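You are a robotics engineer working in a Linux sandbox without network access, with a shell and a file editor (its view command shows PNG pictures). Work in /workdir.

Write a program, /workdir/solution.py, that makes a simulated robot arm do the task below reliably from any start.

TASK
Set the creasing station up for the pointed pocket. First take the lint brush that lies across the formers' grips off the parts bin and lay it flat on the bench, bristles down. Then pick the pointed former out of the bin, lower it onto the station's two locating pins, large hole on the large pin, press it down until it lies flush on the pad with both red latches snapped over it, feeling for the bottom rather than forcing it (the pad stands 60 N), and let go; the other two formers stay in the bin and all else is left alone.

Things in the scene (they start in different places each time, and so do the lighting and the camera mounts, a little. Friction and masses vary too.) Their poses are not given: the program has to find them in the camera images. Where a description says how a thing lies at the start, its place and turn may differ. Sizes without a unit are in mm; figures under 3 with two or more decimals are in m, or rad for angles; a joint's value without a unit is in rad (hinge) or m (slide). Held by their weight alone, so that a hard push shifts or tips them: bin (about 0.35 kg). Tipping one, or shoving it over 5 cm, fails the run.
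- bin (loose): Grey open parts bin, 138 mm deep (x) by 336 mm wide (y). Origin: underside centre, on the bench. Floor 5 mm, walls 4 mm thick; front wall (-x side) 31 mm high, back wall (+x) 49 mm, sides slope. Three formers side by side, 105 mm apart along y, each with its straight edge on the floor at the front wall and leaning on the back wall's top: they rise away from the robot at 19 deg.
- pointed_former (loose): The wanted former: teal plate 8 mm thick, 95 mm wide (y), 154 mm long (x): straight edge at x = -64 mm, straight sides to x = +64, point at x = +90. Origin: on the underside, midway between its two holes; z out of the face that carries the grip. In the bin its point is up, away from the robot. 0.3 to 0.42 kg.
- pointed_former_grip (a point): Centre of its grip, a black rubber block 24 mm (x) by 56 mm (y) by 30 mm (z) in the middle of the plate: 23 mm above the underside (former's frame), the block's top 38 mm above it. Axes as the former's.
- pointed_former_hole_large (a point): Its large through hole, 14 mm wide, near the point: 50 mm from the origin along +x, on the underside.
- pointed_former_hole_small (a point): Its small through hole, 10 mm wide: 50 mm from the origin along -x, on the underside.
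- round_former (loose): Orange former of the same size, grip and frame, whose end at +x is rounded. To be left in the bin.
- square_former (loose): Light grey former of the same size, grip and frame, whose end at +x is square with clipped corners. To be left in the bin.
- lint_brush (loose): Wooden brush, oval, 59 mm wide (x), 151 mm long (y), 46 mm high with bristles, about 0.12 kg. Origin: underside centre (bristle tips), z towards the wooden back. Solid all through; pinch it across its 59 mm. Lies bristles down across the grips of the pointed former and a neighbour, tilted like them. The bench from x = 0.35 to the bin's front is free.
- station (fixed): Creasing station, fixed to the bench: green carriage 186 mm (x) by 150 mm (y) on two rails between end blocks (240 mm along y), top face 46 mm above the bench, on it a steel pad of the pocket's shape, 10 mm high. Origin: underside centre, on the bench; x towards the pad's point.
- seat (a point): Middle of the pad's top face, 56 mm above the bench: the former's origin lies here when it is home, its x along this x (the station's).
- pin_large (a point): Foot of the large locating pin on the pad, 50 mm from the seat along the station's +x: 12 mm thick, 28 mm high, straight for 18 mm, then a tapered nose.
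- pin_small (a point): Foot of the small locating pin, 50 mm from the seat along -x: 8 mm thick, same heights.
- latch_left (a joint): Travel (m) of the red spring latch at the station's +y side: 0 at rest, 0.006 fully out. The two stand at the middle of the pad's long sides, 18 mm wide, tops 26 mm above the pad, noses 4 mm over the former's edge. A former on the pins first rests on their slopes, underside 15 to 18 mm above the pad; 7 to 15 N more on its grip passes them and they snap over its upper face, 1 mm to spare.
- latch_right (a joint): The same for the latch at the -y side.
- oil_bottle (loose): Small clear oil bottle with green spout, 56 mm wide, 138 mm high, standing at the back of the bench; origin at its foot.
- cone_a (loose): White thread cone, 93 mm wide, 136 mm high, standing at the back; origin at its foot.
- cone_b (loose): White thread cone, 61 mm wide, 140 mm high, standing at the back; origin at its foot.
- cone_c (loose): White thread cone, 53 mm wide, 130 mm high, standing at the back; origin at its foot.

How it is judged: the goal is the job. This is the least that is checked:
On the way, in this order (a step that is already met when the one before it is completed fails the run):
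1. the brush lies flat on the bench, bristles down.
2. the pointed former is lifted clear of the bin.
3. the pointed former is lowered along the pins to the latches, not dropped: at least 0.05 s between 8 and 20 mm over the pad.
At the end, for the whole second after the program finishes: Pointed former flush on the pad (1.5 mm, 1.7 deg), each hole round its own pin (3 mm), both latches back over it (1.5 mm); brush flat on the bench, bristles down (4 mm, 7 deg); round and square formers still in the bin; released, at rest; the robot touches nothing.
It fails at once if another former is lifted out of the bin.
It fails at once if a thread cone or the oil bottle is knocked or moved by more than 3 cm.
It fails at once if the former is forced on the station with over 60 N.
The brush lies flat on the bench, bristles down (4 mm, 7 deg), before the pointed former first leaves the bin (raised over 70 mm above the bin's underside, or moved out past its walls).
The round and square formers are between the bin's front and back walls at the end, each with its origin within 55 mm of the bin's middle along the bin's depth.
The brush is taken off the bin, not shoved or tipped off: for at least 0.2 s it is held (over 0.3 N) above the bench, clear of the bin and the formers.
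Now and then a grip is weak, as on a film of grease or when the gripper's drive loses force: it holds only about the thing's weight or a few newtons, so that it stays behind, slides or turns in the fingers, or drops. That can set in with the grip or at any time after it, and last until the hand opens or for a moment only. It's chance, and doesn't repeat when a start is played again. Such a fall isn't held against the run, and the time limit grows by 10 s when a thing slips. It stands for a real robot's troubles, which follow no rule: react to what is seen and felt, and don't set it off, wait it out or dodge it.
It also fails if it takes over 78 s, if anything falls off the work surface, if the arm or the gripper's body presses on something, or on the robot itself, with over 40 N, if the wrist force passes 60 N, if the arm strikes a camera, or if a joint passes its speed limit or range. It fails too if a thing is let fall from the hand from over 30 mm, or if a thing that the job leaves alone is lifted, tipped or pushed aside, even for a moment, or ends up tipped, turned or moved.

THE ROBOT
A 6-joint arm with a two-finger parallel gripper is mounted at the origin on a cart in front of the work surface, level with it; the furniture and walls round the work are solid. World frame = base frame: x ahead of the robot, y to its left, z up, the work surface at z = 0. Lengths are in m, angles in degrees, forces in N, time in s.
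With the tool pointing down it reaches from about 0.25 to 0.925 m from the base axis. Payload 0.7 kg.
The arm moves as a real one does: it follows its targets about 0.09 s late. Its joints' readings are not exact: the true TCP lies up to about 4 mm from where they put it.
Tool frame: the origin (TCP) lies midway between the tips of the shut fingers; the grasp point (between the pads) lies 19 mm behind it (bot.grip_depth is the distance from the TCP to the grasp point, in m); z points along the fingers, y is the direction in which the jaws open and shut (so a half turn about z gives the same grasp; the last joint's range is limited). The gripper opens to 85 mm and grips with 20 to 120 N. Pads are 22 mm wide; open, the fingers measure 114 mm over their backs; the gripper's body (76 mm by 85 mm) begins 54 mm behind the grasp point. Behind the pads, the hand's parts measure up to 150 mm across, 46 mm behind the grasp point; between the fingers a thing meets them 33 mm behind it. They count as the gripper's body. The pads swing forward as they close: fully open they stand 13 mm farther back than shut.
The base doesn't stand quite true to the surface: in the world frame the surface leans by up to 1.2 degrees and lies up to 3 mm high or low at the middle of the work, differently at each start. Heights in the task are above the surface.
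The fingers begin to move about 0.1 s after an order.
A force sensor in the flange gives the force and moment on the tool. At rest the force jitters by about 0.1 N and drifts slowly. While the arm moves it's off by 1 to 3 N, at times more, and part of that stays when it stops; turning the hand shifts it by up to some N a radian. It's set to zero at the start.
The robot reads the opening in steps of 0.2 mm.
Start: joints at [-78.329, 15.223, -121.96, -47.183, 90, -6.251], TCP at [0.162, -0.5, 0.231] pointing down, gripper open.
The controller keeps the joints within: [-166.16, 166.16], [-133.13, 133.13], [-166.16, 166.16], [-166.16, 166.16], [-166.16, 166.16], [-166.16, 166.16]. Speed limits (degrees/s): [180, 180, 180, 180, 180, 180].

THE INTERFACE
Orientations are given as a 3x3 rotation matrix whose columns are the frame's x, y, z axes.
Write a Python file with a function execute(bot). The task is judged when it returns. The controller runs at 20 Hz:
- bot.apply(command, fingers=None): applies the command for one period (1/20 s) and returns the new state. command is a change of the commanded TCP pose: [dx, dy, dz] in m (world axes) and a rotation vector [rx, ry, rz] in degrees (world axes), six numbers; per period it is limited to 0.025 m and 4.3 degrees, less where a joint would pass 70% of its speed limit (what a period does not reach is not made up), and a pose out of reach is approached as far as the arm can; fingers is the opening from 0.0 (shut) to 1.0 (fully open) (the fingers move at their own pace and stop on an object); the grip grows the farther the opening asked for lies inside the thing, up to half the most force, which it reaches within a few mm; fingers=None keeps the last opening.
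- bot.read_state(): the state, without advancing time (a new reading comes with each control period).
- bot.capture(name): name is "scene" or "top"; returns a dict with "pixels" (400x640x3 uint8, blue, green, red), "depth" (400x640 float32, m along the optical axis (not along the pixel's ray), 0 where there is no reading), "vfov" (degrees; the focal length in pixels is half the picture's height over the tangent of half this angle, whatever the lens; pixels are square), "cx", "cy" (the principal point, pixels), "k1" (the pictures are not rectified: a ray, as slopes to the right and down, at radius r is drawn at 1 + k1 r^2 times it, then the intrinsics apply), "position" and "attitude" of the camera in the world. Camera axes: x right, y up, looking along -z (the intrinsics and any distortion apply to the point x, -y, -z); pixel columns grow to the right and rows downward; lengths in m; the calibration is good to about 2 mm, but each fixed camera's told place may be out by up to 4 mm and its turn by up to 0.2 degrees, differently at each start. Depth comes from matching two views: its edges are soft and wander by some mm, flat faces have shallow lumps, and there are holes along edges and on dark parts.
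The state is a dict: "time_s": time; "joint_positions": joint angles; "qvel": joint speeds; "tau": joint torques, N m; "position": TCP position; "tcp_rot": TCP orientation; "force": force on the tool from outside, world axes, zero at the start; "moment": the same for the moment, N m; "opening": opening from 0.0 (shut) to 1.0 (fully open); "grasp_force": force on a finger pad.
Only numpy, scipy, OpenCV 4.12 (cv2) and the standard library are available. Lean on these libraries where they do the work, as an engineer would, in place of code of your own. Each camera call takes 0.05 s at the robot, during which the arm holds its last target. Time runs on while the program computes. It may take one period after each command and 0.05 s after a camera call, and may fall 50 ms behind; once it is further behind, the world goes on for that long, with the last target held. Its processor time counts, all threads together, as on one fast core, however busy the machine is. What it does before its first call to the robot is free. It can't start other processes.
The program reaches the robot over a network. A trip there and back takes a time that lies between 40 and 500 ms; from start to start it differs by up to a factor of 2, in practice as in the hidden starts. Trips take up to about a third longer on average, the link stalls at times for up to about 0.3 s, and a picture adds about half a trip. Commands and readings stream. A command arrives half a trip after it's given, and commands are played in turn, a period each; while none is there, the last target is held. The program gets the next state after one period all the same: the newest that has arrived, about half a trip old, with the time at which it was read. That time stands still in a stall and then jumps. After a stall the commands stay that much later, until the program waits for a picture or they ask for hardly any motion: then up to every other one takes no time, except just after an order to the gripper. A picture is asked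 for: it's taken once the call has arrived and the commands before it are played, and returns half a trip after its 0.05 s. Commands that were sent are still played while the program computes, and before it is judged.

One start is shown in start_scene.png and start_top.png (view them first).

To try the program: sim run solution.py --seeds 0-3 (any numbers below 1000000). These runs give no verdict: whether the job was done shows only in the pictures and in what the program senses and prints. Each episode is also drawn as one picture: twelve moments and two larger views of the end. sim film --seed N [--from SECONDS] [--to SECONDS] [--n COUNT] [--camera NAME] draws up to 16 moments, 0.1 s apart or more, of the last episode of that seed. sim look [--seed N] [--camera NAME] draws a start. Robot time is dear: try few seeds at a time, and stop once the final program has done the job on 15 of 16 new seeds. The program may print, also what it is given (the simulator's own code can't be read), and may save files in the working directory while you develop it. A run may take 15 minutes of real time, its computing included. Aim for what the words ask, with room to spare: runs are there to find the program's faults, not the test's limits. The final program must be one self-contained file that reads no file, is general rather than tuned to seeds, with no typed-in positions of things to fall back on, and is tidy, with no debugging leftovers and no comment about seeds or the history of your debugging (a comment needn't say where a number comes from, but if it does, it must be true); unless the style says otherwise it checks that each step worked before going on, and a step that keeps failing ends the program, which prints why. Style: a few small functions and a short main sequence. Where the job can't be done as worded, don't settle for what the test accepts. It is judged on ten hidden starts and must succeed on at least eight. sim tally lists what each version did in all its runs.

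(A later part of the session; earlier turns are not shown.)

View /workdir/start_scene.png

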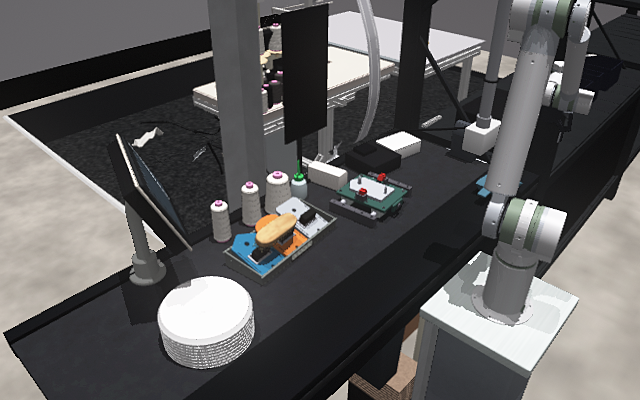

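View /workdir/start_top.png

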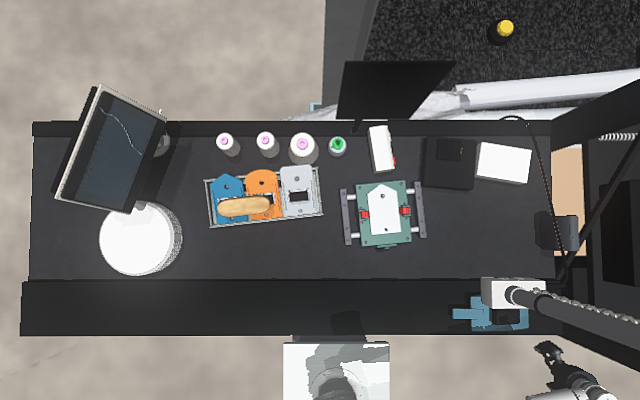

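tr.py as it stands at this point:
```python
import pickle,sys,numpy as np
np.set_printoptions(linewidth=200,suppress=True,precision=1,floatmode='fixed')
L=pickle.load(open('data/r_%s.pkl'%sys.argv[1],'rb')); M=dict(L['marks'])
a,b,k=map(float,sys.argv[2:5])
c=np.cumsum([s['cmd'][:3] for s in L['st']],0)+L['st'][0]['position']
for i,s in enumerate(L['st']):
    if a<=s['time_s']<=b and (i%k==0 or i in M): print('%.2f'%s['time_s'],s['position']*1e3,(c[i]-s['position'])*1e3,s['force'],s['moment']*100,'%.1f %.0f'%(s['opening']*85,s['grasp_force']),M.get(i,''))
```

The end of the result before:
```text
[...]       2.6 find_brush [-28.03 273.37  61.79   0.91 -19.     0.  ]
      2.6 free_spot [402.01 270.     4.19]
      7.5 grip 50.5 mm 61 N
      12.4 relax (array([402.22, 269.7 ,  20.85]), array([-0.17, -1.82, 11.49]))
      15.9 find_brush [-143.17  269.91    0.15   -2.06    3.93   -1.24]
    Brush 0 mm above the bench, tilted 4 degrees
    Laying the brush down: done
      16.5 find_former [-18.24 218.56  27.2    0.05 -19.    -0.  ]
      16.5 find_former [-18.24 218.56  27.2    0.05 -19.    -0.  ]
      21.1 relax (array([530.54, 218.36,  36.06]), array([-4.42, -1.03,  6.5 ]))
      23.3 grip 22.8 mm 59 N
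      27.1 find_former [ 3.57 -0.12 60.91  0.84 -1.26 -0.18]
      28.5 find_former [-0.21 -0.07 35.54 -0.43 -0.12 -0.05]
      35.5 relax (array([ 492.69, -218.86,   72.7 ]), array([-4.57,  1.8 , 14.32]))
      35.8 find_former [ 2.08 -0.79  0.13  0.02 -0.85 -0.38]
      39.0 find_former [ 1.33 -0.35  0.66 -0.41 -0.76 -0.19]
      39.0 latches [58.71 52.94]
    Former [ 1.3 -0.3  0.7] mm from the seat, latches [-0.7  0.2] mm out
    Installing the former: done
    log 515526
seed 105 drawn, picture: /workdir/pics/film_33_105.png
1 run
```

```bash
cd /workdir; sim run solution.py --seeds 108-115; sim tally | tail -20; python3 - <<'E'
import cv2,glob,numpy as np
ims=[]
for s in range(100,116):
    fs=sorted(glob.glob('/workdir/pics/film_*_%d.png'%s)); im=cv2.imread(fs[0])
    t=cv2.resize(im[790:1020,150:480],None,fx=1.45,fy=1.45,interpolation=cv2.INTER_CUBIC); cv2.putText(t,str(s),(4,18),0,.6,(0,255,255),2); ims.append(t)
cv2.imwrite('/workdir/a.png',np.vstack([np.hstack(ims[i:i+4]) for i in range(0,16,4)]))
E
```

View /workdir/a.png

```text
seed 108: stopped at 36.12 s: the force at the wrist passed 60 N (36.12 s, 0.88 s of it while the program computed)
  peaks (forces smoothed over 0.04 s; joint_speed as a share of its limit): {'wrist_N': 63.56, 'joint_speed': 0.42}
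  printed:
    Brush 63 mm above the bench, tilted 19 degrees
    Brush -1 mm above the bench, tilted 5 degrees
    Laying the brush down: done
seed 109: ran (43.43 s, 0.88 s of it while the program computed)
  peaks (forces smoothed over 0.04 s; joint_speed as a share of its limit): {'wrist_N': 22.12, 'joint_speed': 0.47}
  printed:
    Brush 62 mm above the bench, tilted 19 degrees
    Brush -2 mm above the bench, tilted 4 degrees
    Laying the brush down: done
    Weak grip (10 N): gripping again
    Former [ 1.1 -1.   0.4] mm from the seat, latches [-0.1  0.2] mm out
    Installing the former: done
seed 110: ran (42.52 s, 0.9 s of it while the program computed)
  peaks (forces smoothed over 0.04 s; joint_speed as a share of its limit): {'wrist_N': 22.78, 'joint_speed': 0.42}
  printed:
    Brush 62 mm above the bench, tilted 19 degrees
    Brush -0 mm above the bench, tilted 8 degrees
    Laying the brush down: done
    Former [ 0.5 -0.4  0.7] mm from the seat, latches [-0.1  0.6] mm out
    Installing the former: done
seed 111: ran (42.73 s, 0.95 s of it while the program computed)
  peaks (forces smoothed over 0.04 s; joint_speed as a share of its limit): {'wrist_N': 21.28, 'joint_speed': 0.45}
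  printed:
    Brush 61 mm above the bench, tilted 19 degrees
    Weak grip (27 N): gripping again
    Brush -2 mm above the bench, tilted 6 degrees
    Laying the brush down: done
    Former [ 0.9 -0.4  0.3] mm from the seat, latches [-0.1 -0.3] mm out
    Installing the former: done
seed 112: ran (41.52 s, 0.82 s of it while the program computed)
  peaks (forces smoothed over 0.04 s; joint_speed as a share of its limit): {'wrist_N': 20.42, 'joint_speed': 0.42}
  printed:
    Brush 64 mm above the bench, tilted 19 degrees
    Brush -0 mm above the bench, tilted 1 degrees
    Laying the brush down: done
    Former [ 0.6 -1.1  0.2] mm from the seat, latches [-0.  -0.1] mm out
    Installing the former: done
seed 113: ran (38.79 s, 0.88 s of it while the program computed)
  peaks (forces smoothed over 0.04 s; joint_speed as a share of its limit): {'wrist_N': 25.11, 'joint_speed': 0.44}
  printed:
    Brush 62 mm above the bench, tilted 19 degrees
    Brush -0 mm above the bench, tilted 2 degrees
    Laying the brush down: done
    Former [ 1.1 -0.6  0.8] mm from the seat, latches [-0.5  0. ] mm out
    Installing the former: done
seed 114: ran (40.91 s, 0.84 s of it while the program computed)
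  peaks (forces smoothed over 0.04 s; joint_speed as a share of its limit): {'wrist_N': 21.66, 'joint_speed': 0.42}
  printed:
    Brush 61 mm above the bench, tilted 19 degrees
    Brush -2 mm above the bench, tilted 2 degrees
    Laying the brush down: done
    Former [ 1.  -0.6  0.4] mm from the seat, latches [-0.1  0.1] mm out
    Installing the former: done
seed 115: ran (41.04 s, 0.98 s of it while the program computed)
  peaks (forces smoothed over 0.04 s; joint_speed as a share of its limit): {'wrist_N': 22.31, 'joint_speed': 0.58}
  printed:
    Brush 62 mm above the bench, tilted 19 degrees
    Brush -1 mm above the bench, tilted 6 degrees
    Laying the brush down: done
    Former [ 1.1 -1.5  0.3] mm from the seat, latches [-0.2  0.1] mm out
    Installing the former: done
seed 108 drawn, picture: /workdir/pics/film_41_108.png
seed 109 drawn, picture: /workdir/pics/film_41_109.png
seed 110 drawn, picture: /workdir/pics/film_41_110.png
seed 111 drawn, picture: /workdir/pics/film_41_111.png
seed 112 drawn, picture: /workdir/pics/film_41_112.png
seed 113 drawn, picture: /workdir/pics/film_41_113.png
seed 114 drawn, picture: /workdir/pics/film_41_114.png
seed 115 drawn, picture: /workdir/pics/film_41_115.png
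8 run
versions 1-1: 6 runs
version 2, dev.py: 1 runs, on seeds 0; peak wrist force 9 N, highest fall 0 mm, largest shift of a thing to be left alone 4 mm
version 3, dev.py: 1 runs, on seeds 0; peak wrist force 26 N, highest fall 0 mm, largest shift of a thing to be left alone 1 mm
version 4, dev.py: 4 runs, on seeds 1-4; peak wrist force 25 N, highest fall 0 mm, largest shift of a thing to be left alone 6 mm
version 5, dev.py: 6 runs, on seeds 5-10; peak wrist force 24 N, highest fall 3 mm, largest shift of a thing to be left alone 5 mm
version 6, d1.py: 1 runs, on seeds 5; peak wrist force 14 N, highest fall 60 mm, largest shift of a thing to be left alone 3 mm
version 7, d2.py: 1 runs, on seeds 5; peak wrist force 20 N, highest fall 50 mm, largest shift of a thing to be left alone 2 mm
version 8, d3.py: 1 runs, on seeds 6; peak wrist force 21 N, highest fall 6 mm, largest shift of a thing to be left alone 1 mm
version 9, d1.py: 1 runs, on seeds 6; peak wrist force 18 N, highest fall 0 mm, largest shift of a thing to be left alone 0 mm
version 10, d3.py: 1 runs, on seeds 6; peak wrist force 21 N, highest fall 1 mm, largest shift of a thing to be left alone 1 mm
version 11, d3.py: 1 runs, on seeds 6; peak wrist force 25 N, highest fall 0 mm, largest shift of a thing to be left alone 0 mm
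version 12, solution.py as it stands: 16 runs, on seeds 100-115; peak wrist force 64 N, highest fall 0 mm, largest shift of a thing to be left alone 6 mm
version 13, dev.py: 1 runs, on seeds 105; peak wrist force 25 N, highest fall 0 mm, largest shift of a thing to be left alone 1 mm
```

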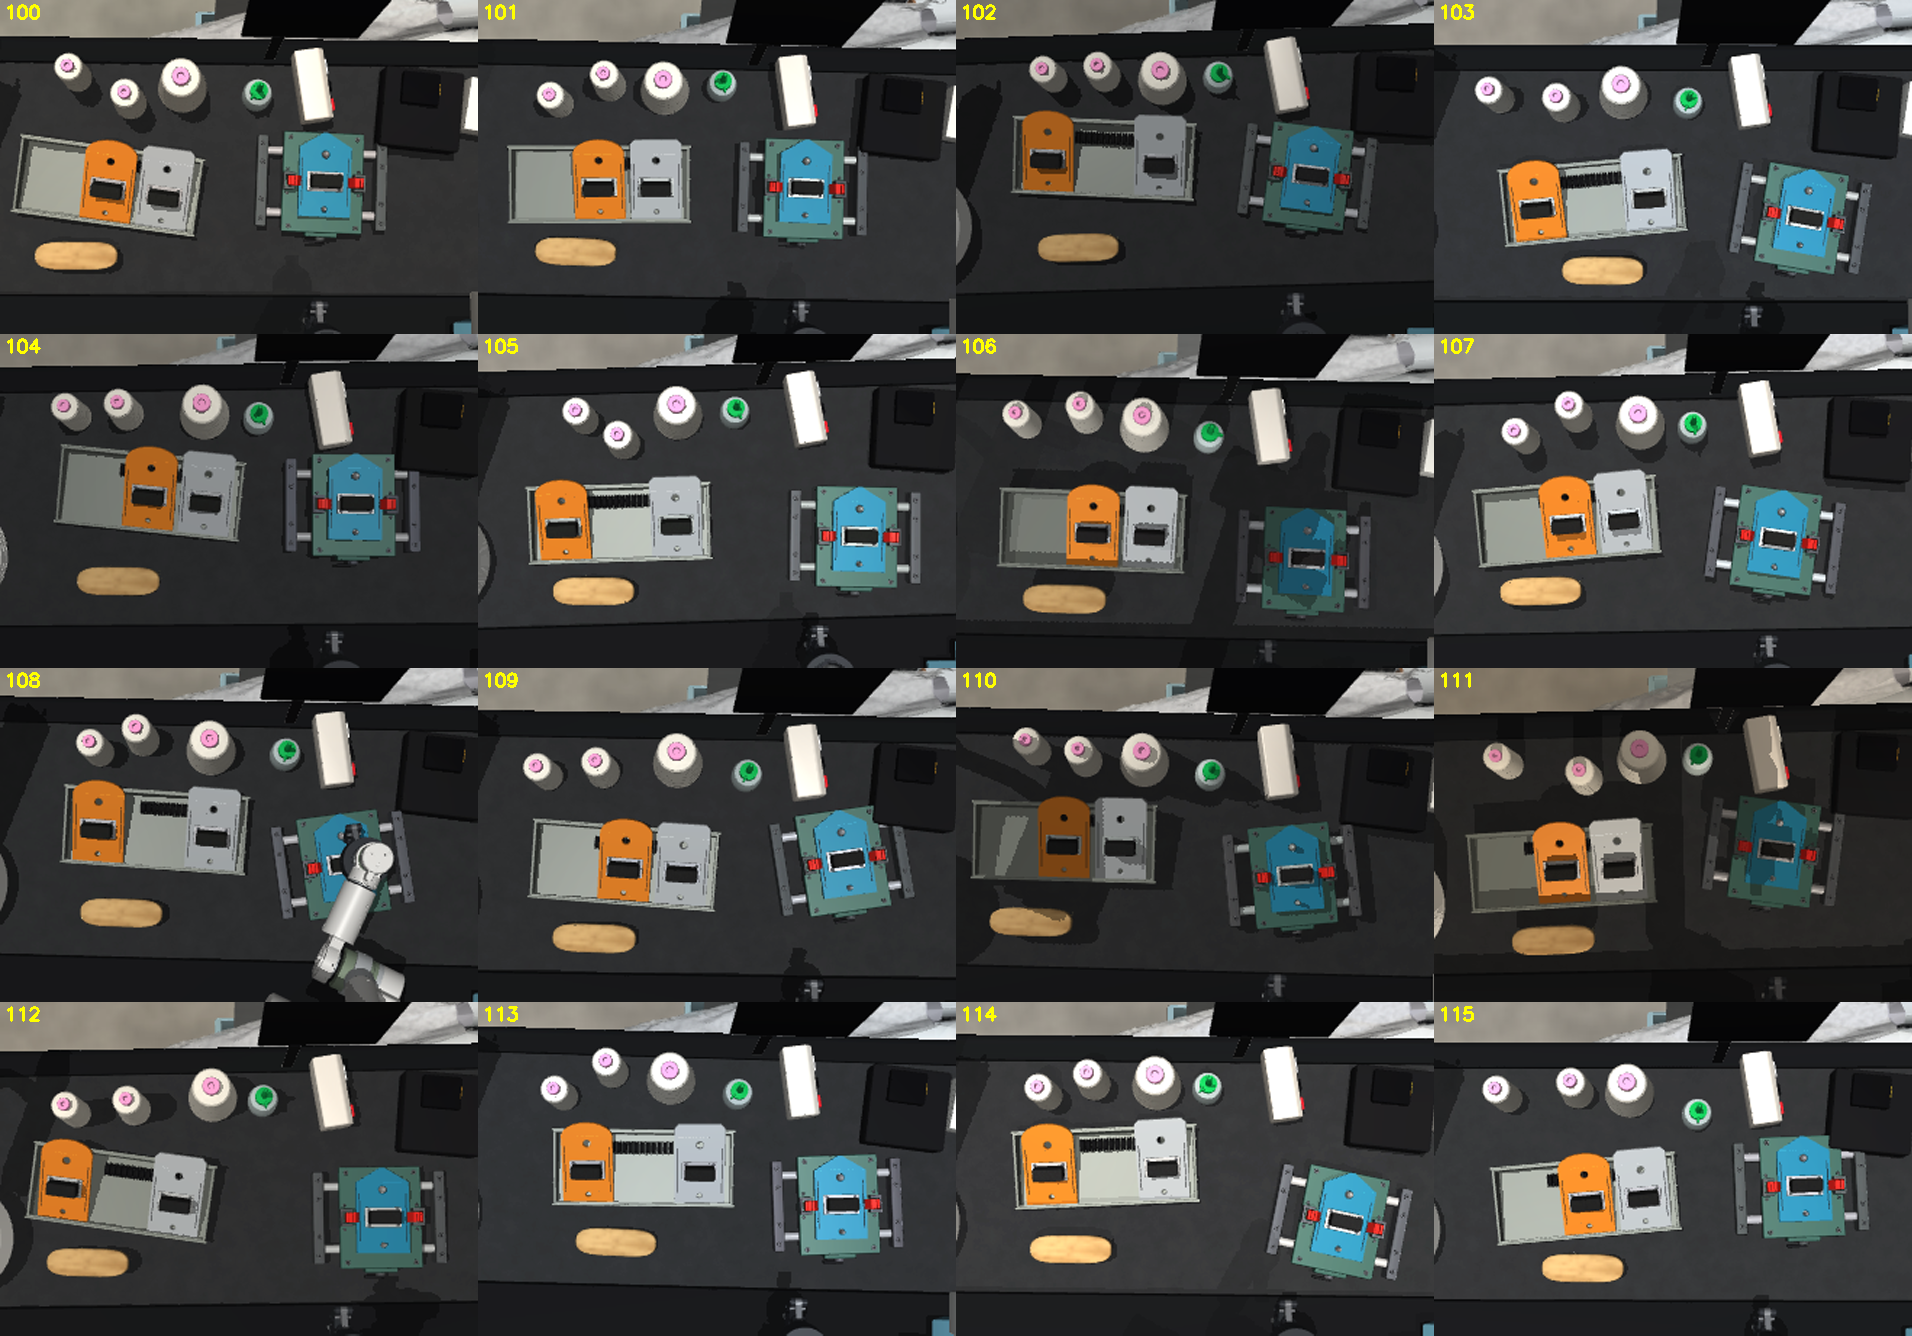

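```bash
cd /workdir; sim film --seed 108 --from 33.5 --to 36.1 --n 8; cp pics/$(ls -t pics | head -1) b.png; sim run dev.py --seeds 108; sim run dev.py --seeds 110-111 | grep -v "find_b"
```

```text
picture: /workdir/pics/part_1_108.png
seed 108: ran (38.86 s, 0.48 s of it while the program computed)
  peaks (forces smoothed over 0.04 s; joint_speed as a share of its limit): {'wrist_N': 19.71, 'joint_speed': 0.42}
  printed:
      0.0 latches [58.12 54.59]
      2.5 find_brush [ 16.96 239.61  62.05  -3.95 -19.     0.  ]
    Brush 62 mm above the bench, tilted 19 degrees
      2.5 find_brush [ 16.96 239.61  62.05  -3.95 -19.     0.  ]
      2.5 free_spot [420.02 240.01   0.48]
      7.2 grip 50.0 mm 62 N
      11.9 relax (array([420.53, 240.1 ,  18.75]), array([-1.98, -2.17, 13.38]))
      15.2 find_brush [-130.91  241.59   -1.89   -0.08    7.24    0.58]
    Brush -2 mm above the bench, tilted 7 degrees
    Laying the brush down: done
      15.7 find_former [ 25.97 184.84  25.25  -1.37 -19.     0.  ]
      15.7 find_former [ 25.97 184.84  25.25  -1.37 -19.     0.  ]
      19.9 relax (array([573.7 , 184.46,  34.97]), array([-2.84, -1.66,  7.63]))
      22.0 grip 22.8 mm 59 N
      25.5 find_former [-0.16 -1.76 61.42  0.04 -1.16 -1.78]
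      26.8 find_former [-0.82  0.13 36.08  0.05 -0.29  1.3 ]
      33.7 relax (array([ 521.78, -161.86,   67.42]), array([-6.48, -0.38, 13.35]))
      34.0 find_former [ 1.74 -0.64 -0.14 -0.45 -0.45  0.15]
      37.1 find_former [ 0.96 -0.35  0.49 -0.45 -0.31 -0.05]
      37.1 latches [58.1  54.48]
    Former [ 1.  -0.3  0.5] mm from the seat, latches [-0.  -0.1] mm out
    Installing the former: done
    log 470469
seed 108 drawn, picture: /workdir/pics/film_42_108.png
1 run
seed 110: ran (42.62 s, 1.01 s of it while the program computed)
  peaks (forces smoothed over 0.04 s; joint_speed as a share of its limit): {'wrist_N': 21.9, 'joint_speed': 0.42}
  printed:
      0.0 latches [59.04 54.12]
    Brush 63 mm above the bench, tilted 19 degrees
      2.6 free_spot [420.04 310.01  -2.4 ]
      7.8 grip 49.8 mm 60 N
      12.5 relax (array([420.01, 310.24,  18.  ]), array([-3.11, -1.32,  8.53]))
    Brush -0 mm above the bench, tilted 5 degrees
    Laying the brush down: done
      16.6 find_former [ 18.29 362.44  29.13   0.52 -19.     0.  ]
      16.6 find_former [ 18.29 362.44  29.13   0.52 -19.     0.  ]
      22.0 relax (array([567.75, 362.38,  32.5 ]), array([-5.69, -1.59,  8.69]))
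      24.0 grip 22.8 mm 59 N
      28.3 find_former [-2.03 -0.31 61.43  0.03 -0.6  -0.69]
      29.9 find_former [-0.49  0.22 35.64 -0.02 -0.4   0.93]
      37.3 relax (array([ 521.63, -167.41,   65.93]), array([-5.38,  0.67, 14.43]))
      37.6 find_former [ 1.81 -0.28  0.1  -0.31 -0.57  0.42]
      40.8 find_former [ 0.64 -0.32  0.57 -0.52  0.02 -0.09]
      40.8 latches [58.92 54.63]
    Former [ 0.6 -0.3  0.6] mm from the seat, latches [-0.1  0.5] mm out
    Installing the former: done
    log 469927
seed 111: ran (41.0 s, 0.94 s of it while the program computed)
  peaks (forces smoothed over 0.04 s; joint_speed as a share of its limit): {'wrist_N': 23.43, 'joint_speed': 0.46}
  printed:
      0.0 latches [57.66 54.8 ]
    Brush 61 mm above the bench, tilted 19 degrees
      2.6 free_spot [396.   319.99   0.91]
      7.6 grip 49.3 mm 62 N
      12.2 relax (array([395.88, 319.66,  18.28]), array([-1.53, -1.15,  9.15]))
    Brush -1 mm above the bench, tilted 2 degrees
    Laying the brush down: done
      16.3 find_former [-20.9  343.39  26.04   2.54 -19.     0.  ]
      16.3 find_former [-20.9  343.39  26.04   2.54 -19.     0.  ]
      21.2 relax (array([527.98, 343.58,  32.55]), array([-2.66, -2.6 ,  9.54]))
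      23.3 grip 22.8 mm 59 N
      27.3 find_former [ 2.86 -1.71 61.85  0.52 -1.17 -0.59]
      28.7 find_former [-0.46  0.88 36.07 -0.36  0.15 -0.01]
      35.7 relax (array([ 553.93, -148.01,   72.2 ]), array([-8.  ,  0.93, 15.73]))
      36.0 find_former [ 1.35  0.04  0.19 -0.02 -0.58 -0.55]
      39.2 find_former [ 1.16 -0.03  0.3  -0.15 -0.71 -0.64]
      39.2 latches [57.52 54.63]
    Former [ 1.2 -0.   0.3] mm from the seat, latches [-0.1 -0.2] mm out
    Installing the former: done
    log 525321
seed 110 drawn, picture: /workdir/pics/film_44_110.png
seed 111 drawn, picture: /workdir/pics/film_44_111.png
2 run
```

View /workdir/b.png

View /workdir/pics/film_41_108.png

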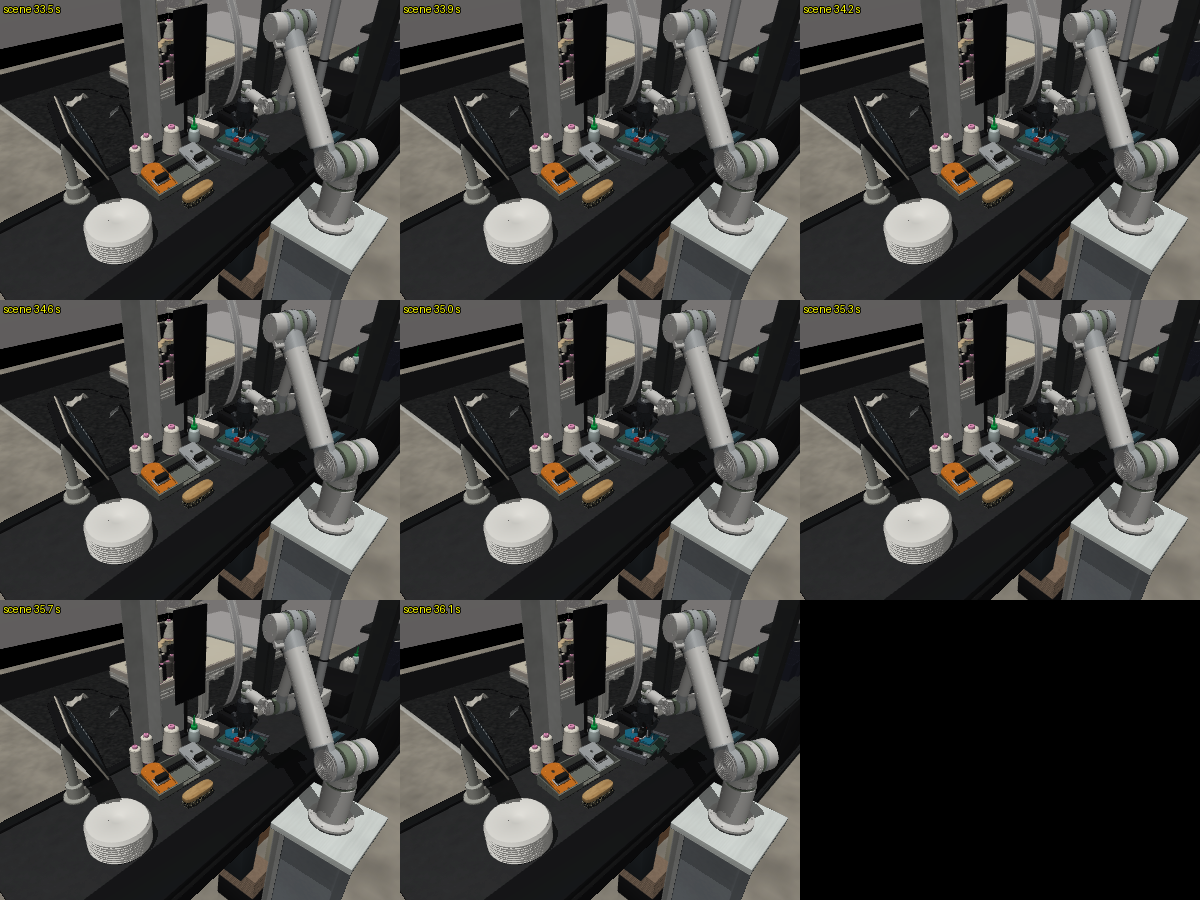

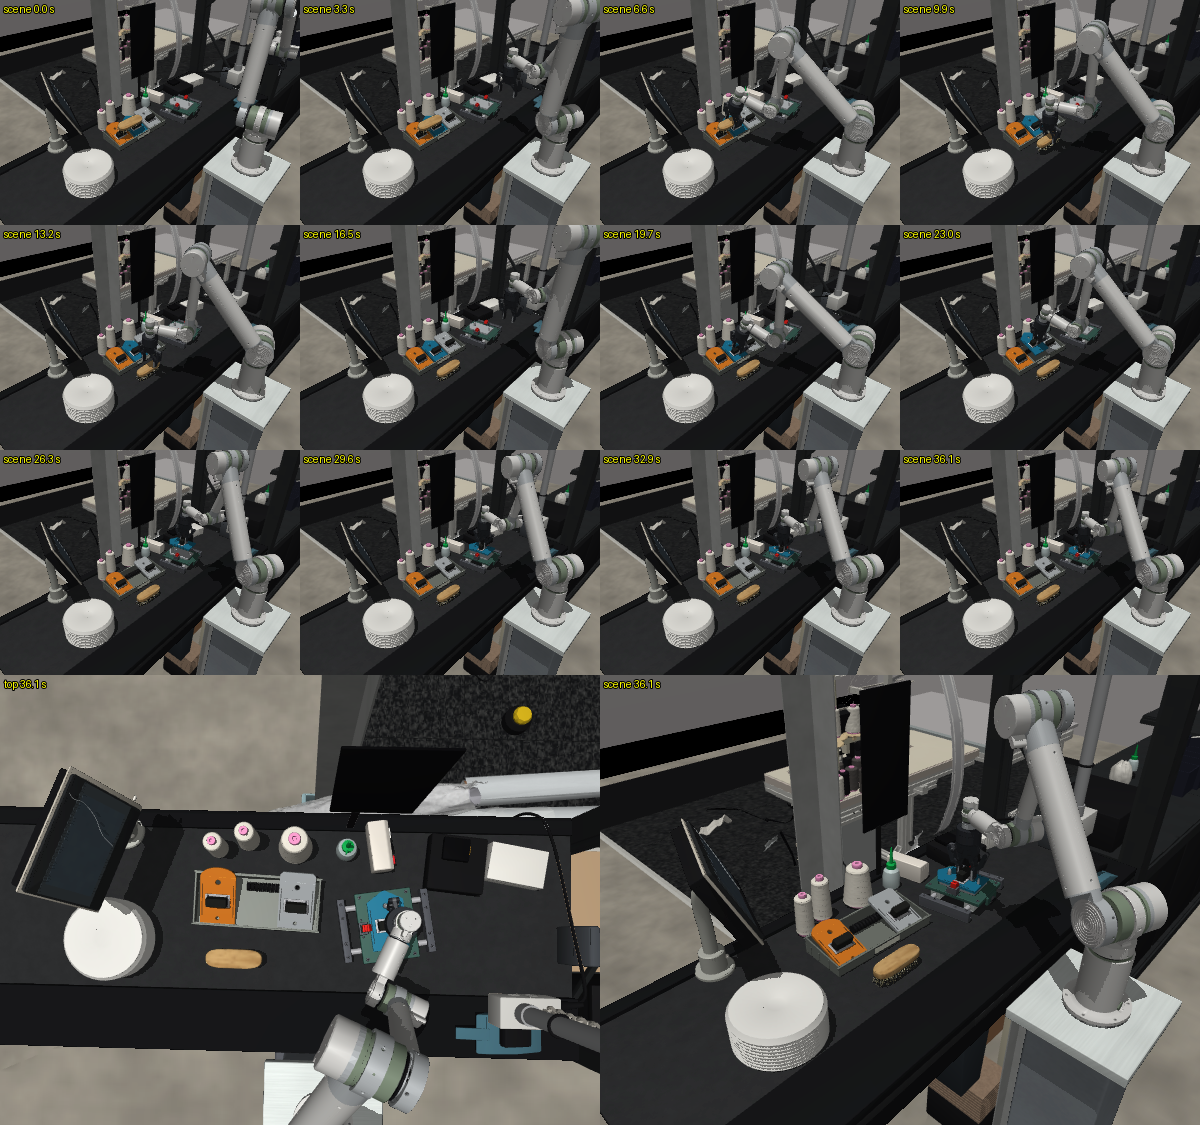

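```bash
cd /workdir; cat > inj2.py <<'E'

_ap=_B.apply; _I=dict(on=0)
def _apply(s,c,fingers=None):
    st=LOG['st'][-1] if LOG['st'] else None
    if st and _I['on']==0 and st['grasp_force']>40 and st['position'][1]<0 and st['position'][2]<ZT:
        _I['on']=1; print('  INJECT',st['time_s']); fingers=WW/85
    return _ap(s,c,fingers)
_B.apply=_apply
E
(cat solution.py logw.py inj2.py; echo "ZT=.082;WW=23.6") > d1.py; sim run d1.py --seeds 108 | grep -v find_b; python3 tr.py 470469 33 39 1 | cut -c1-125
```

```text
seed 108: ran (39.44 s, 1.05 s of it while the program computed)
  peaks (forces smoothed over 0.04 s; joint_speed as a share of its limit): {'wrist_N': 19.67, 'joint_speed': 0.42}
  printed:
      0.0 latches [58.12 54.59]
    Brush 62 mm above the bench, tilted 19 degrees
      2.6 free_spot [420.02 240.01   0.48]
      7.4 grip 50.0 mm 61 N
      12.1 relax (array([420.52, 240.07,  18.72]), array([-1.43, -1.68, 12.67]))
    Brush -1 mm above the bench, tilted 1 degrees
    Laying the brush down: done
      16.0 find_former [ 26.05 184.84  25.3   -1.45 -19.     0.  ]
      16.0 find_former [ 26.05 184.84  25.3   -1.45 -19.     0.  ]
      20.3 relax (array([573.97, 184.49,  35.  ]), array([-3.41, -1.64,  8.27]))
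      22.4 grip 22.8 mm 59 N
      25.9 find_former [-0.05 -1.91 61.32  0.01 -0.81 -1.63]
      27.3 find_former [-0.69  0.34 36.39 -0.02 -0.47  1.18]
      INJECT 31.45
      34.2 relax (array([ 521.74, -162.26,   66.82]), array([-7.98,  0.7 , 14.54]))
      34.5 find_former [ 1.46 -0.95  0.05 -0.29 -0.41  0.2 ]
      37.6 find_former [ 1.14 -0.98  0.24 -0.12 -0.22  0.08]
      37.6 latches [57.98 54.52]
    Former [ 1.1 -1.   0.2] mm from the seat, latches [-0.1 -0.1] mm out
    Installing the former: done
    log 470469
seed 108 drawn, picture: /workdir/pics/film_45_108.png
1 run
33.00 [ 520.5 -161.8   69.9] [ 0.2  0.1 -1.3] [ 0.6 -1.4 -1.0] [-11.0   4.4   3.4] 23.7 12 
33.05 [ 520.5 -161.8   69.6] [ 0.1  0.1 -1.4] [-0.3 -1.0 -1.4] [-10.5   4.7   2.9] 23.7 12 
33.10 [ 520.6 -161.8   69.3] [ 0.1  0.2 -1.4] [-0.7 -1.5 -1.4] [-11.6   5.4   3.3] 23.7 12 
33.16 [ 520.6 -161.8   68.9] [ 0.0  0.2 -1.4] [-0.2 -1.3 -1.5] [-10.0   6.1   1.4] 23.7 12 
33.20 [ 520.6 -162.0   68.6] [ 0.1  0.4 -1.2] [ 1.1 -6.4 -6.7] [-93.5 -28.9   1.7] 23.7 11 
33.25 [ 520.8 -162.2   68.4] [-0.1  0.4 -1.2] [ 0.5 -5.7 -1.7] [-102.8   -8.1    6.4] 23.7 12 
33.30 [ 521.0 -162.2   68.3] [-0.3  0.4 -1.2] [ 0.0 -6.3 -0.3] [-99.7 -12.0   7.6] 23.7 12 
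33.35 [ 521.1 -162.3   68.3] [-0.4  0.3 -1.4] [-0.0 -6.1  0.2] [-100.4  -13.1    7.9] 23.7 12 
33.40 [ 521.2 -162.3   68.2] [-0.4  0.3 -1.5] [-0.8 -5.9  1.0] [-100.3  -12.4    8.4] 23.7 12 
33.46 [ 521.2 -162.1   68.0] [-0.4 -0.0 -1.4] [ 0.0 -1.5  0.1] [-13.3 -30.6  -0.0] 23.7 13 
33.51 [ 521.1 -162.0   67.8] [-0.4 -0.1 -1.4] [-0.3 -1.3  2.9] [-10.1 -27.6  -3.0] 23.7 14 
33.55 [ 521.2 -162.1   67.8] [-0.5 -0.1 -1.5] [-0.5 -0.9  3.1] [ -3.4 -28.9  -1.5] 23.7 14 
33.60 [ 521.2 -162.1   67.7] [-0.5 -0.1 -1.6] [-0.4 -1.0  3.6] [ -2.6 -30.4   0.1] 23.7 15 
33.66 [ 521.3 -162.1   67.6] [-0.5 -0.1 -1.6] [-0.5 -0.8  4.5] [ -0.8 -33.4   0.5] 23.7 15 
33.70 [ 521.2 -162.1   67.4] [-0.5 -0.1 -1.6] [-0.7 -0.7  4.2] [ -2.0 -30.9  -0.9] 23.7 16 
33.75 [ 521.3 -162.1   67.3] [-0.5 -0.1 -1.6] [-0.9 -0.8  6.0] [ -2.6 -34.6  -1.0] 23.7 17 
33.80 [ 521.3 -162.1   67.2] [-0.6 -0.0 -1.6] [-1.7 -0.2  6.4] [  1.8 -35.9   1.7] 23.7 17 
33.86 [ 521.3 -162.1   67.0] [-0.6 -0.1 -1.6] [-1.4 -0.8  6.2] [  2.7 -31.1  -0.1] 23.7 19 
33.90 [ 521.4 -162.1   66.9] [-0.6 -0.0 -1.7] [-2.1 -0.6  7.2] [  2.8 -30.4   2.7] 23.7 19 
33.95 [ 521.5 -162.1   66.9] [-0.8  0.0 -1.8] [-2.2 -0.7  7.8] [  6.0 -26.6   3.1] 23.7 19 
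34.01 [ 521.6 -162.2   66.9] [-0.9  0.0 -1.9] [-3.5 -0.8  9.5] [12.0 -0.1  5.1] 23.7 19 
34.05 [ 521.6 -162.2   66.9] [-0.9  0.1 -2.1] [-4.3 -0.0 10.8] [18.4 20.5  6.5] 23.7 19 
34.10 [ 521.7 -162.2   66.9] [-1.0  0.1 -2.2] [-4.8 -1.1  8.5] [ 2.3 23.1  4.9] 23.7 18 
34.15 [ 521.7 -162.2   66.8] [-1.1  0.1 -2.3] [-6.9  0.1 13.4] [24.0 69.7  9.2] 23.7 19 
34.20 [ 521.7 -162.3   66.8] [-0.0  0.0  0.0] [-8.0  0.7 14.5] [33.9 92.9 12.1] 23.7 19 
34.25 [ 521.8 -162.3   66.8] [-0.1  0.0  0.0] [-8.5  0.7 15.6] [ 39.3 107.2  12.3] 23.7 19 relax
34.30 [ 521.8 -162.3   66.8] [-0.1  0.0  0.0] [-8.7  1.0 15.6] [ 36.6 102.7  12.4] 23.7 19 
34.35 [ 521.8 -162.3   66.8] [-0.1  0.0  0.0] [-6.3 -0.1 17.4] [22.4 64.4 12.6] 23.7 19 
34.40 [ 521.8 -162.3   66.8] [-0.1  0.0  0.0] [-5.8 -0.2 17.9] [18.5 54.1 11.6] 23.7 19 
34.45 [ 521.8 -162.3   66.8] [-0.1  0.0  0.0] [-5.4 -0.3 18.2] [16.9 50.2 13.6] 23.7 19 
34.50 [ 521.7 -162.3   66.8] [-0.1  0.0  0.0] [-5.0 -0.4 18.1] [16.4 49.7 11.7] 23.7 19 
34.92 [ 521.8 -162.3   66.8] [-0.1  0.0  0.0] [-5.7 -0.0 18.3] [16.2 48.4 12.0] 23.7 19 find_former
34.98 [ 521.7 -162.3   66.8] [-0.1  0.0  0.0] [-5.5 -0.3 18.2] [16.2 48.7 12.5] 23.7 19 
35.02 [ 521.8 -162.3   66.8] [-0.1  0.0  0.0] [-5.4 -0.5 18.4] [16.5 48.8 12.8] 23.7 19 
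35.08 [ 521.8 -162.3   66.8] [-0.1  0.0  0.0] [-5.5 -0.4 18.4] [15.8 48.6 11.5] 23.7 19 
35.13 [ 520.4 -161.7   65.6] [ 1.3 -0.6  1.2] [ 0.1 -0.8 -0.4] [-0.3  2.2 -0.1] 30.8 0 
35.18 [ 520.3 -161.6   65.5] [ 1.4 -0.6  1.4] [ 0.4 -0.8 -0.4] [-2.1 -2.7  1.2] 38.1 0 
35.23 [ 520.2 -161.6   65.4] [ 1.5 -0.6  1.4] [ 0.1 -0.8  0.0] [-2.5 -0.9 -0.1] 41.6 0 
35.27 [ 520.1 -161.6   65.3] [ 1.6 -0.7  1.5] [ 0.2 -0.6  0.0] [-1.8 -0.2  0.4] 41.8 0 
35.33 [ 520.0 -161.5   65.3] [ 1.7 -0.7  1.6] [-0.0 -0.4 -0.1] [-1.4 -0.3  0.1] 41.8 0 
35.38 [ 520.0 -161.5   65.2] [ 1.7 -0.8  1.6] [ 0.0 -0.3 -0.3] [-1.8 -0.7  0.7] 41.8 0 
35.42 [ 519.9 -161.5   65.2] [ 1.8 -0.8  2.2] [-0.2 -0.5 -0.3] [-1.3 -0.6  1.2] 41.8 0 
35.48 [ 519.9 -161.5   65.2] [ 1.8 -0.8  4.0] [-0.0 -0.7 -0.3] [-2.1 -0.8  0.1] 41.8 0 
35.53 [ 520.2 -161.6   65.3] [ 1.5 -0.7  6.6] [ 0.2 -0.5 -1.0] [-2.2 -1.4  0.3] 41.8 0 
35.58 [ 520.2 -161.6   65.7] [ 1.6 -0.7  9.8] [ 0.8 -0.9 -1.4] [-2.7 -1.9  0.2] 41.8 0 
35.62 [ 520.2 -161.6   67.0] [ 1.6 -0.8 12.7] [-0.3 -1.5 -2.4] [-3.2 -2.2  1.4] 41.8 0 
35.68 [ 520.5 -161.7   71.1] [ 1.3 -0.7 13.3] [ 0.9 -0.2 -1.1] [-1.4 -1.6  0.3] 41.8 0 
35.73 [ 520.8 -161.9   74.7] [ 1.0 -0.6 14.6] [-0.2  0.1 -1.8] [-1.5 -2.1  0.7] 41.8 0 
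35.77 [ 521.2 -162.0   79.6] [ 0.7 -0.5 14.3] [ 1.6 -0.7 -1.1] [-1.9 -1.5  0.0] 41.8 0 
35.83 [ 521.6 -162.2   84.9] [ 0.4 -0.4 13.3] [ 1.5  0.3 -0.1] [-3.6 -2.7 -0.0] 41.8 0 
35.88 [ 521.9 -162.3   90.3] [ 0.1 -0.3 11.5] [ 1.4 -0.1  0.2] [-2.6 -2.9  0.6] 41.8 0 
35.93 [ 522.1 -162.4   96.1] [-0.2 -0.2  8.4] [ 0.6 -1.8 -1.3] [-3.6 -1.2  0.6] 41.8 0 
35.98 [ 522.3 -162.5   99.8] [-0.3 -0.1  6.4] [ 0.5 -0.6  0.3] [-1.6 -1.4 -0.1] 41.8 0 
36.02 [ 522.4 -162.6  103.5] [-0.5 -0.1  3.3] [ 0.4  0.1 -0.9] [-0.1 -2.2  0.6] 41.8 0 
36.08 [ 522.5 -162.6  106.2] [-0.6 -0.0  1.9] [ 0.8 -0.3 -0.8] [-2.5 -3.5  0.3] 41.8 0 
36.12 [ 522.6 -162.6  107.7] [-0.7 -0.1  4.1] [ 0.9 -0.7 -1.1] [-2.6 -3.5  1.3] 41.8 0 
36.17 [ 522.4 -162.5  108.3] [-0.6 -0.2  9.3] [ 1.1 -1.0 -1.1] [-3.0 -4.6 -0.3] 41.8 0 
36.23 [ 521.8 -162.3  109.5] [-0.1 -0.5 15.2] [ 1.5 -0.8 -1.8] [-2.6 -3.6 -0.2] 41.8 0 
36.27 [ 521.2 -162.0  112.5] [ 0.3 -0.8 19.7] [ 0.8 -0.6 -1.3] [-1.8 -0.9  0.4] 41.8 0 
36.33 [ 521.1 -162.0  118.9] [ 0.3 -0.9 20.3] [ 0.8 -0.2 -2.4] [-2.1 -1.4 -0.5] 41.8 0 
36.38 [ 521.2 -162.0  124.9] [ 0.1 -0.9 20.0] [ 0.9 -0.7 -1.8] [-1.0 -2.5  0.0] 41.8 0 
36.42 [ 521.4 -162.1  132.6] [-0.2 -0.8 16.0] [-0.0  1.7 -1.7] [-0.9 -0.6  0.5] 41.8 0 
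36.48 [ 521.7 -162.2  141.1] [-0.5 -0.7  8.9] [-0.0  0.7 -1.1] [-1.5 -1.6  0.0] 41.8 0 
36.52 [ 522.0 -162.3  146.1] [-2.1 -0.2  4.3] [ 2.2  0.2 -1.8] [-1.8 -2.4  1.1] 41.8 0 
36.58 [ 522.2 -162.4  150.1] [-6.4  1.0  1.4] [ 1.0 -0.2 -1.1] [-2.3 -1.3  1.2] 41.8 0 
36.58 [ 522.2 -162.4  150.1] [-13.0   2.9   3.2] [ 1.0 -0.2 -1.1] [-2.3 -1.3  1.2] 41.8 0 
36.58 [ 522.2 -162.4  150.1] [-22.1   5.5   5.7] [ 1.0 -0.2 -1.1] [-2.3 -1.3  1.2] 41.8 0 
36.58 [ 522.2 -162.4  150.1] [-33.4   8.7   8.7] [ 1.0 -0.2 -1.1] [-2.3 -1.3  1.2] 41.8 0 
36.77 [ 518.1 -161.6  153.2] [-42.5  11.6   9.1] [ 1.4 -0.9 -0.7] [-1.2 -1.5 -0.2] 41.8 0 
36.83 [ 516.9 -161.4  152.7] [-56.0  15.6  13.6] [ 1.8 -0.8 -0.4] [ -2.9 -11.2  -0.1] 41.8 0 
36.88 [ 511.6 -160.0  152.8] [-66.8  18.8  18.0] [ 2.0 -0.6 -0.5] [ -4.8 -10.9  -0.5] 41.8 0 
36.93 [ 503.5 -157.7  154.2] [-75.6  21.3  21.1] [ 3.6 -1.4 -0.4] [-3.3 -9.3 -0.3] 41.8 0 
36.98 [ 494.9 -155.3  156.3] [-84.3  23.8  23.7] [ 2.0 -0.6 -1.4] [-3.3 -8.8  0.1] 41.8 0 
37.02 [ 482.7 -151.8  159.6] [-89.4  25.2  25.0] [ 0.9 -1.3 -0.5] [-2.1 -7.3 -0.9] 41.8 0 
37.08 [ 468.9 -147.8  163.6] [-92.5  26.0  25.7] [-0.5 -1.3 -0.0] [-2.0 -6.2  1.0] 41.8 0 
37.13 [ 450.9 -142.7  168.6] [-90.5  25.5  25.0] [ 2.9 -1.3 -0.8] [-3.0 -5.2  0.6] 41.8 0 
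37.17 [ 437.2 -138.8  172.4] [-91.6  25.8  25.2] [ 0.9 -1.2 -0.5] [-3.4 -4.1  0.3] 41.8 0 
37.23 [ 420.1 -134.0  177.1] [-87.7  24.7  24.1] [ 0.2  0.5 -1.5] [-1.8 -3.9  0.2] 41.8 0 
37.27 [ 403.0 -129.1  182.1] [-81.9  23.1  22.2] [ 1.0  1.4 -0.4] [-2.2 -2.0  0.0] 41.8 0 
37.33 [ 386.6 -124.6  187.4] [-74.6  21.2  19.3] [-0.8 -1.7 -0.3] [-2.3 -1.1 -0.2] 41.8 0 
37.38 [ 370.4 -120.0  192.2] [-65.0  18.5  16.4] [-0.3 -1.3 -0.2] [-3.0  0.3  0.4] 41.8 0 
37.42 [ 354.9 -115.6  196.5] [-53.6  15.3  13.2] [ 1.0 -1.4  0.7] [-1.0  1.7  0.2] 41.8 0 
37.48 [ 340.9 -111.7  200.4] [-40.9  11.6   9.6] [-0.3  0.5  2.5] [-0.3  2.0 -1.1] 41.8 0 
37.53 [ 326.8 -107.7  204.5] [-26.8   7.7   5.5] [0.5 0.8 0.1] [ 0.4  2.8 -0.1] 41.8 0 
37.58 [ 318.5 -105.3  206.9] [-18.5   5.3   3.1] [-0.2  0.9 -1.3] [0.3 5.0 0.8] 41.8 0 
37.62 [ 310.7 -103.1  209.3] [-10.7   3.1   0.7] [1.4 0.7 0.3] [ 0.2  3.3 -0.6] 41.8 0
```

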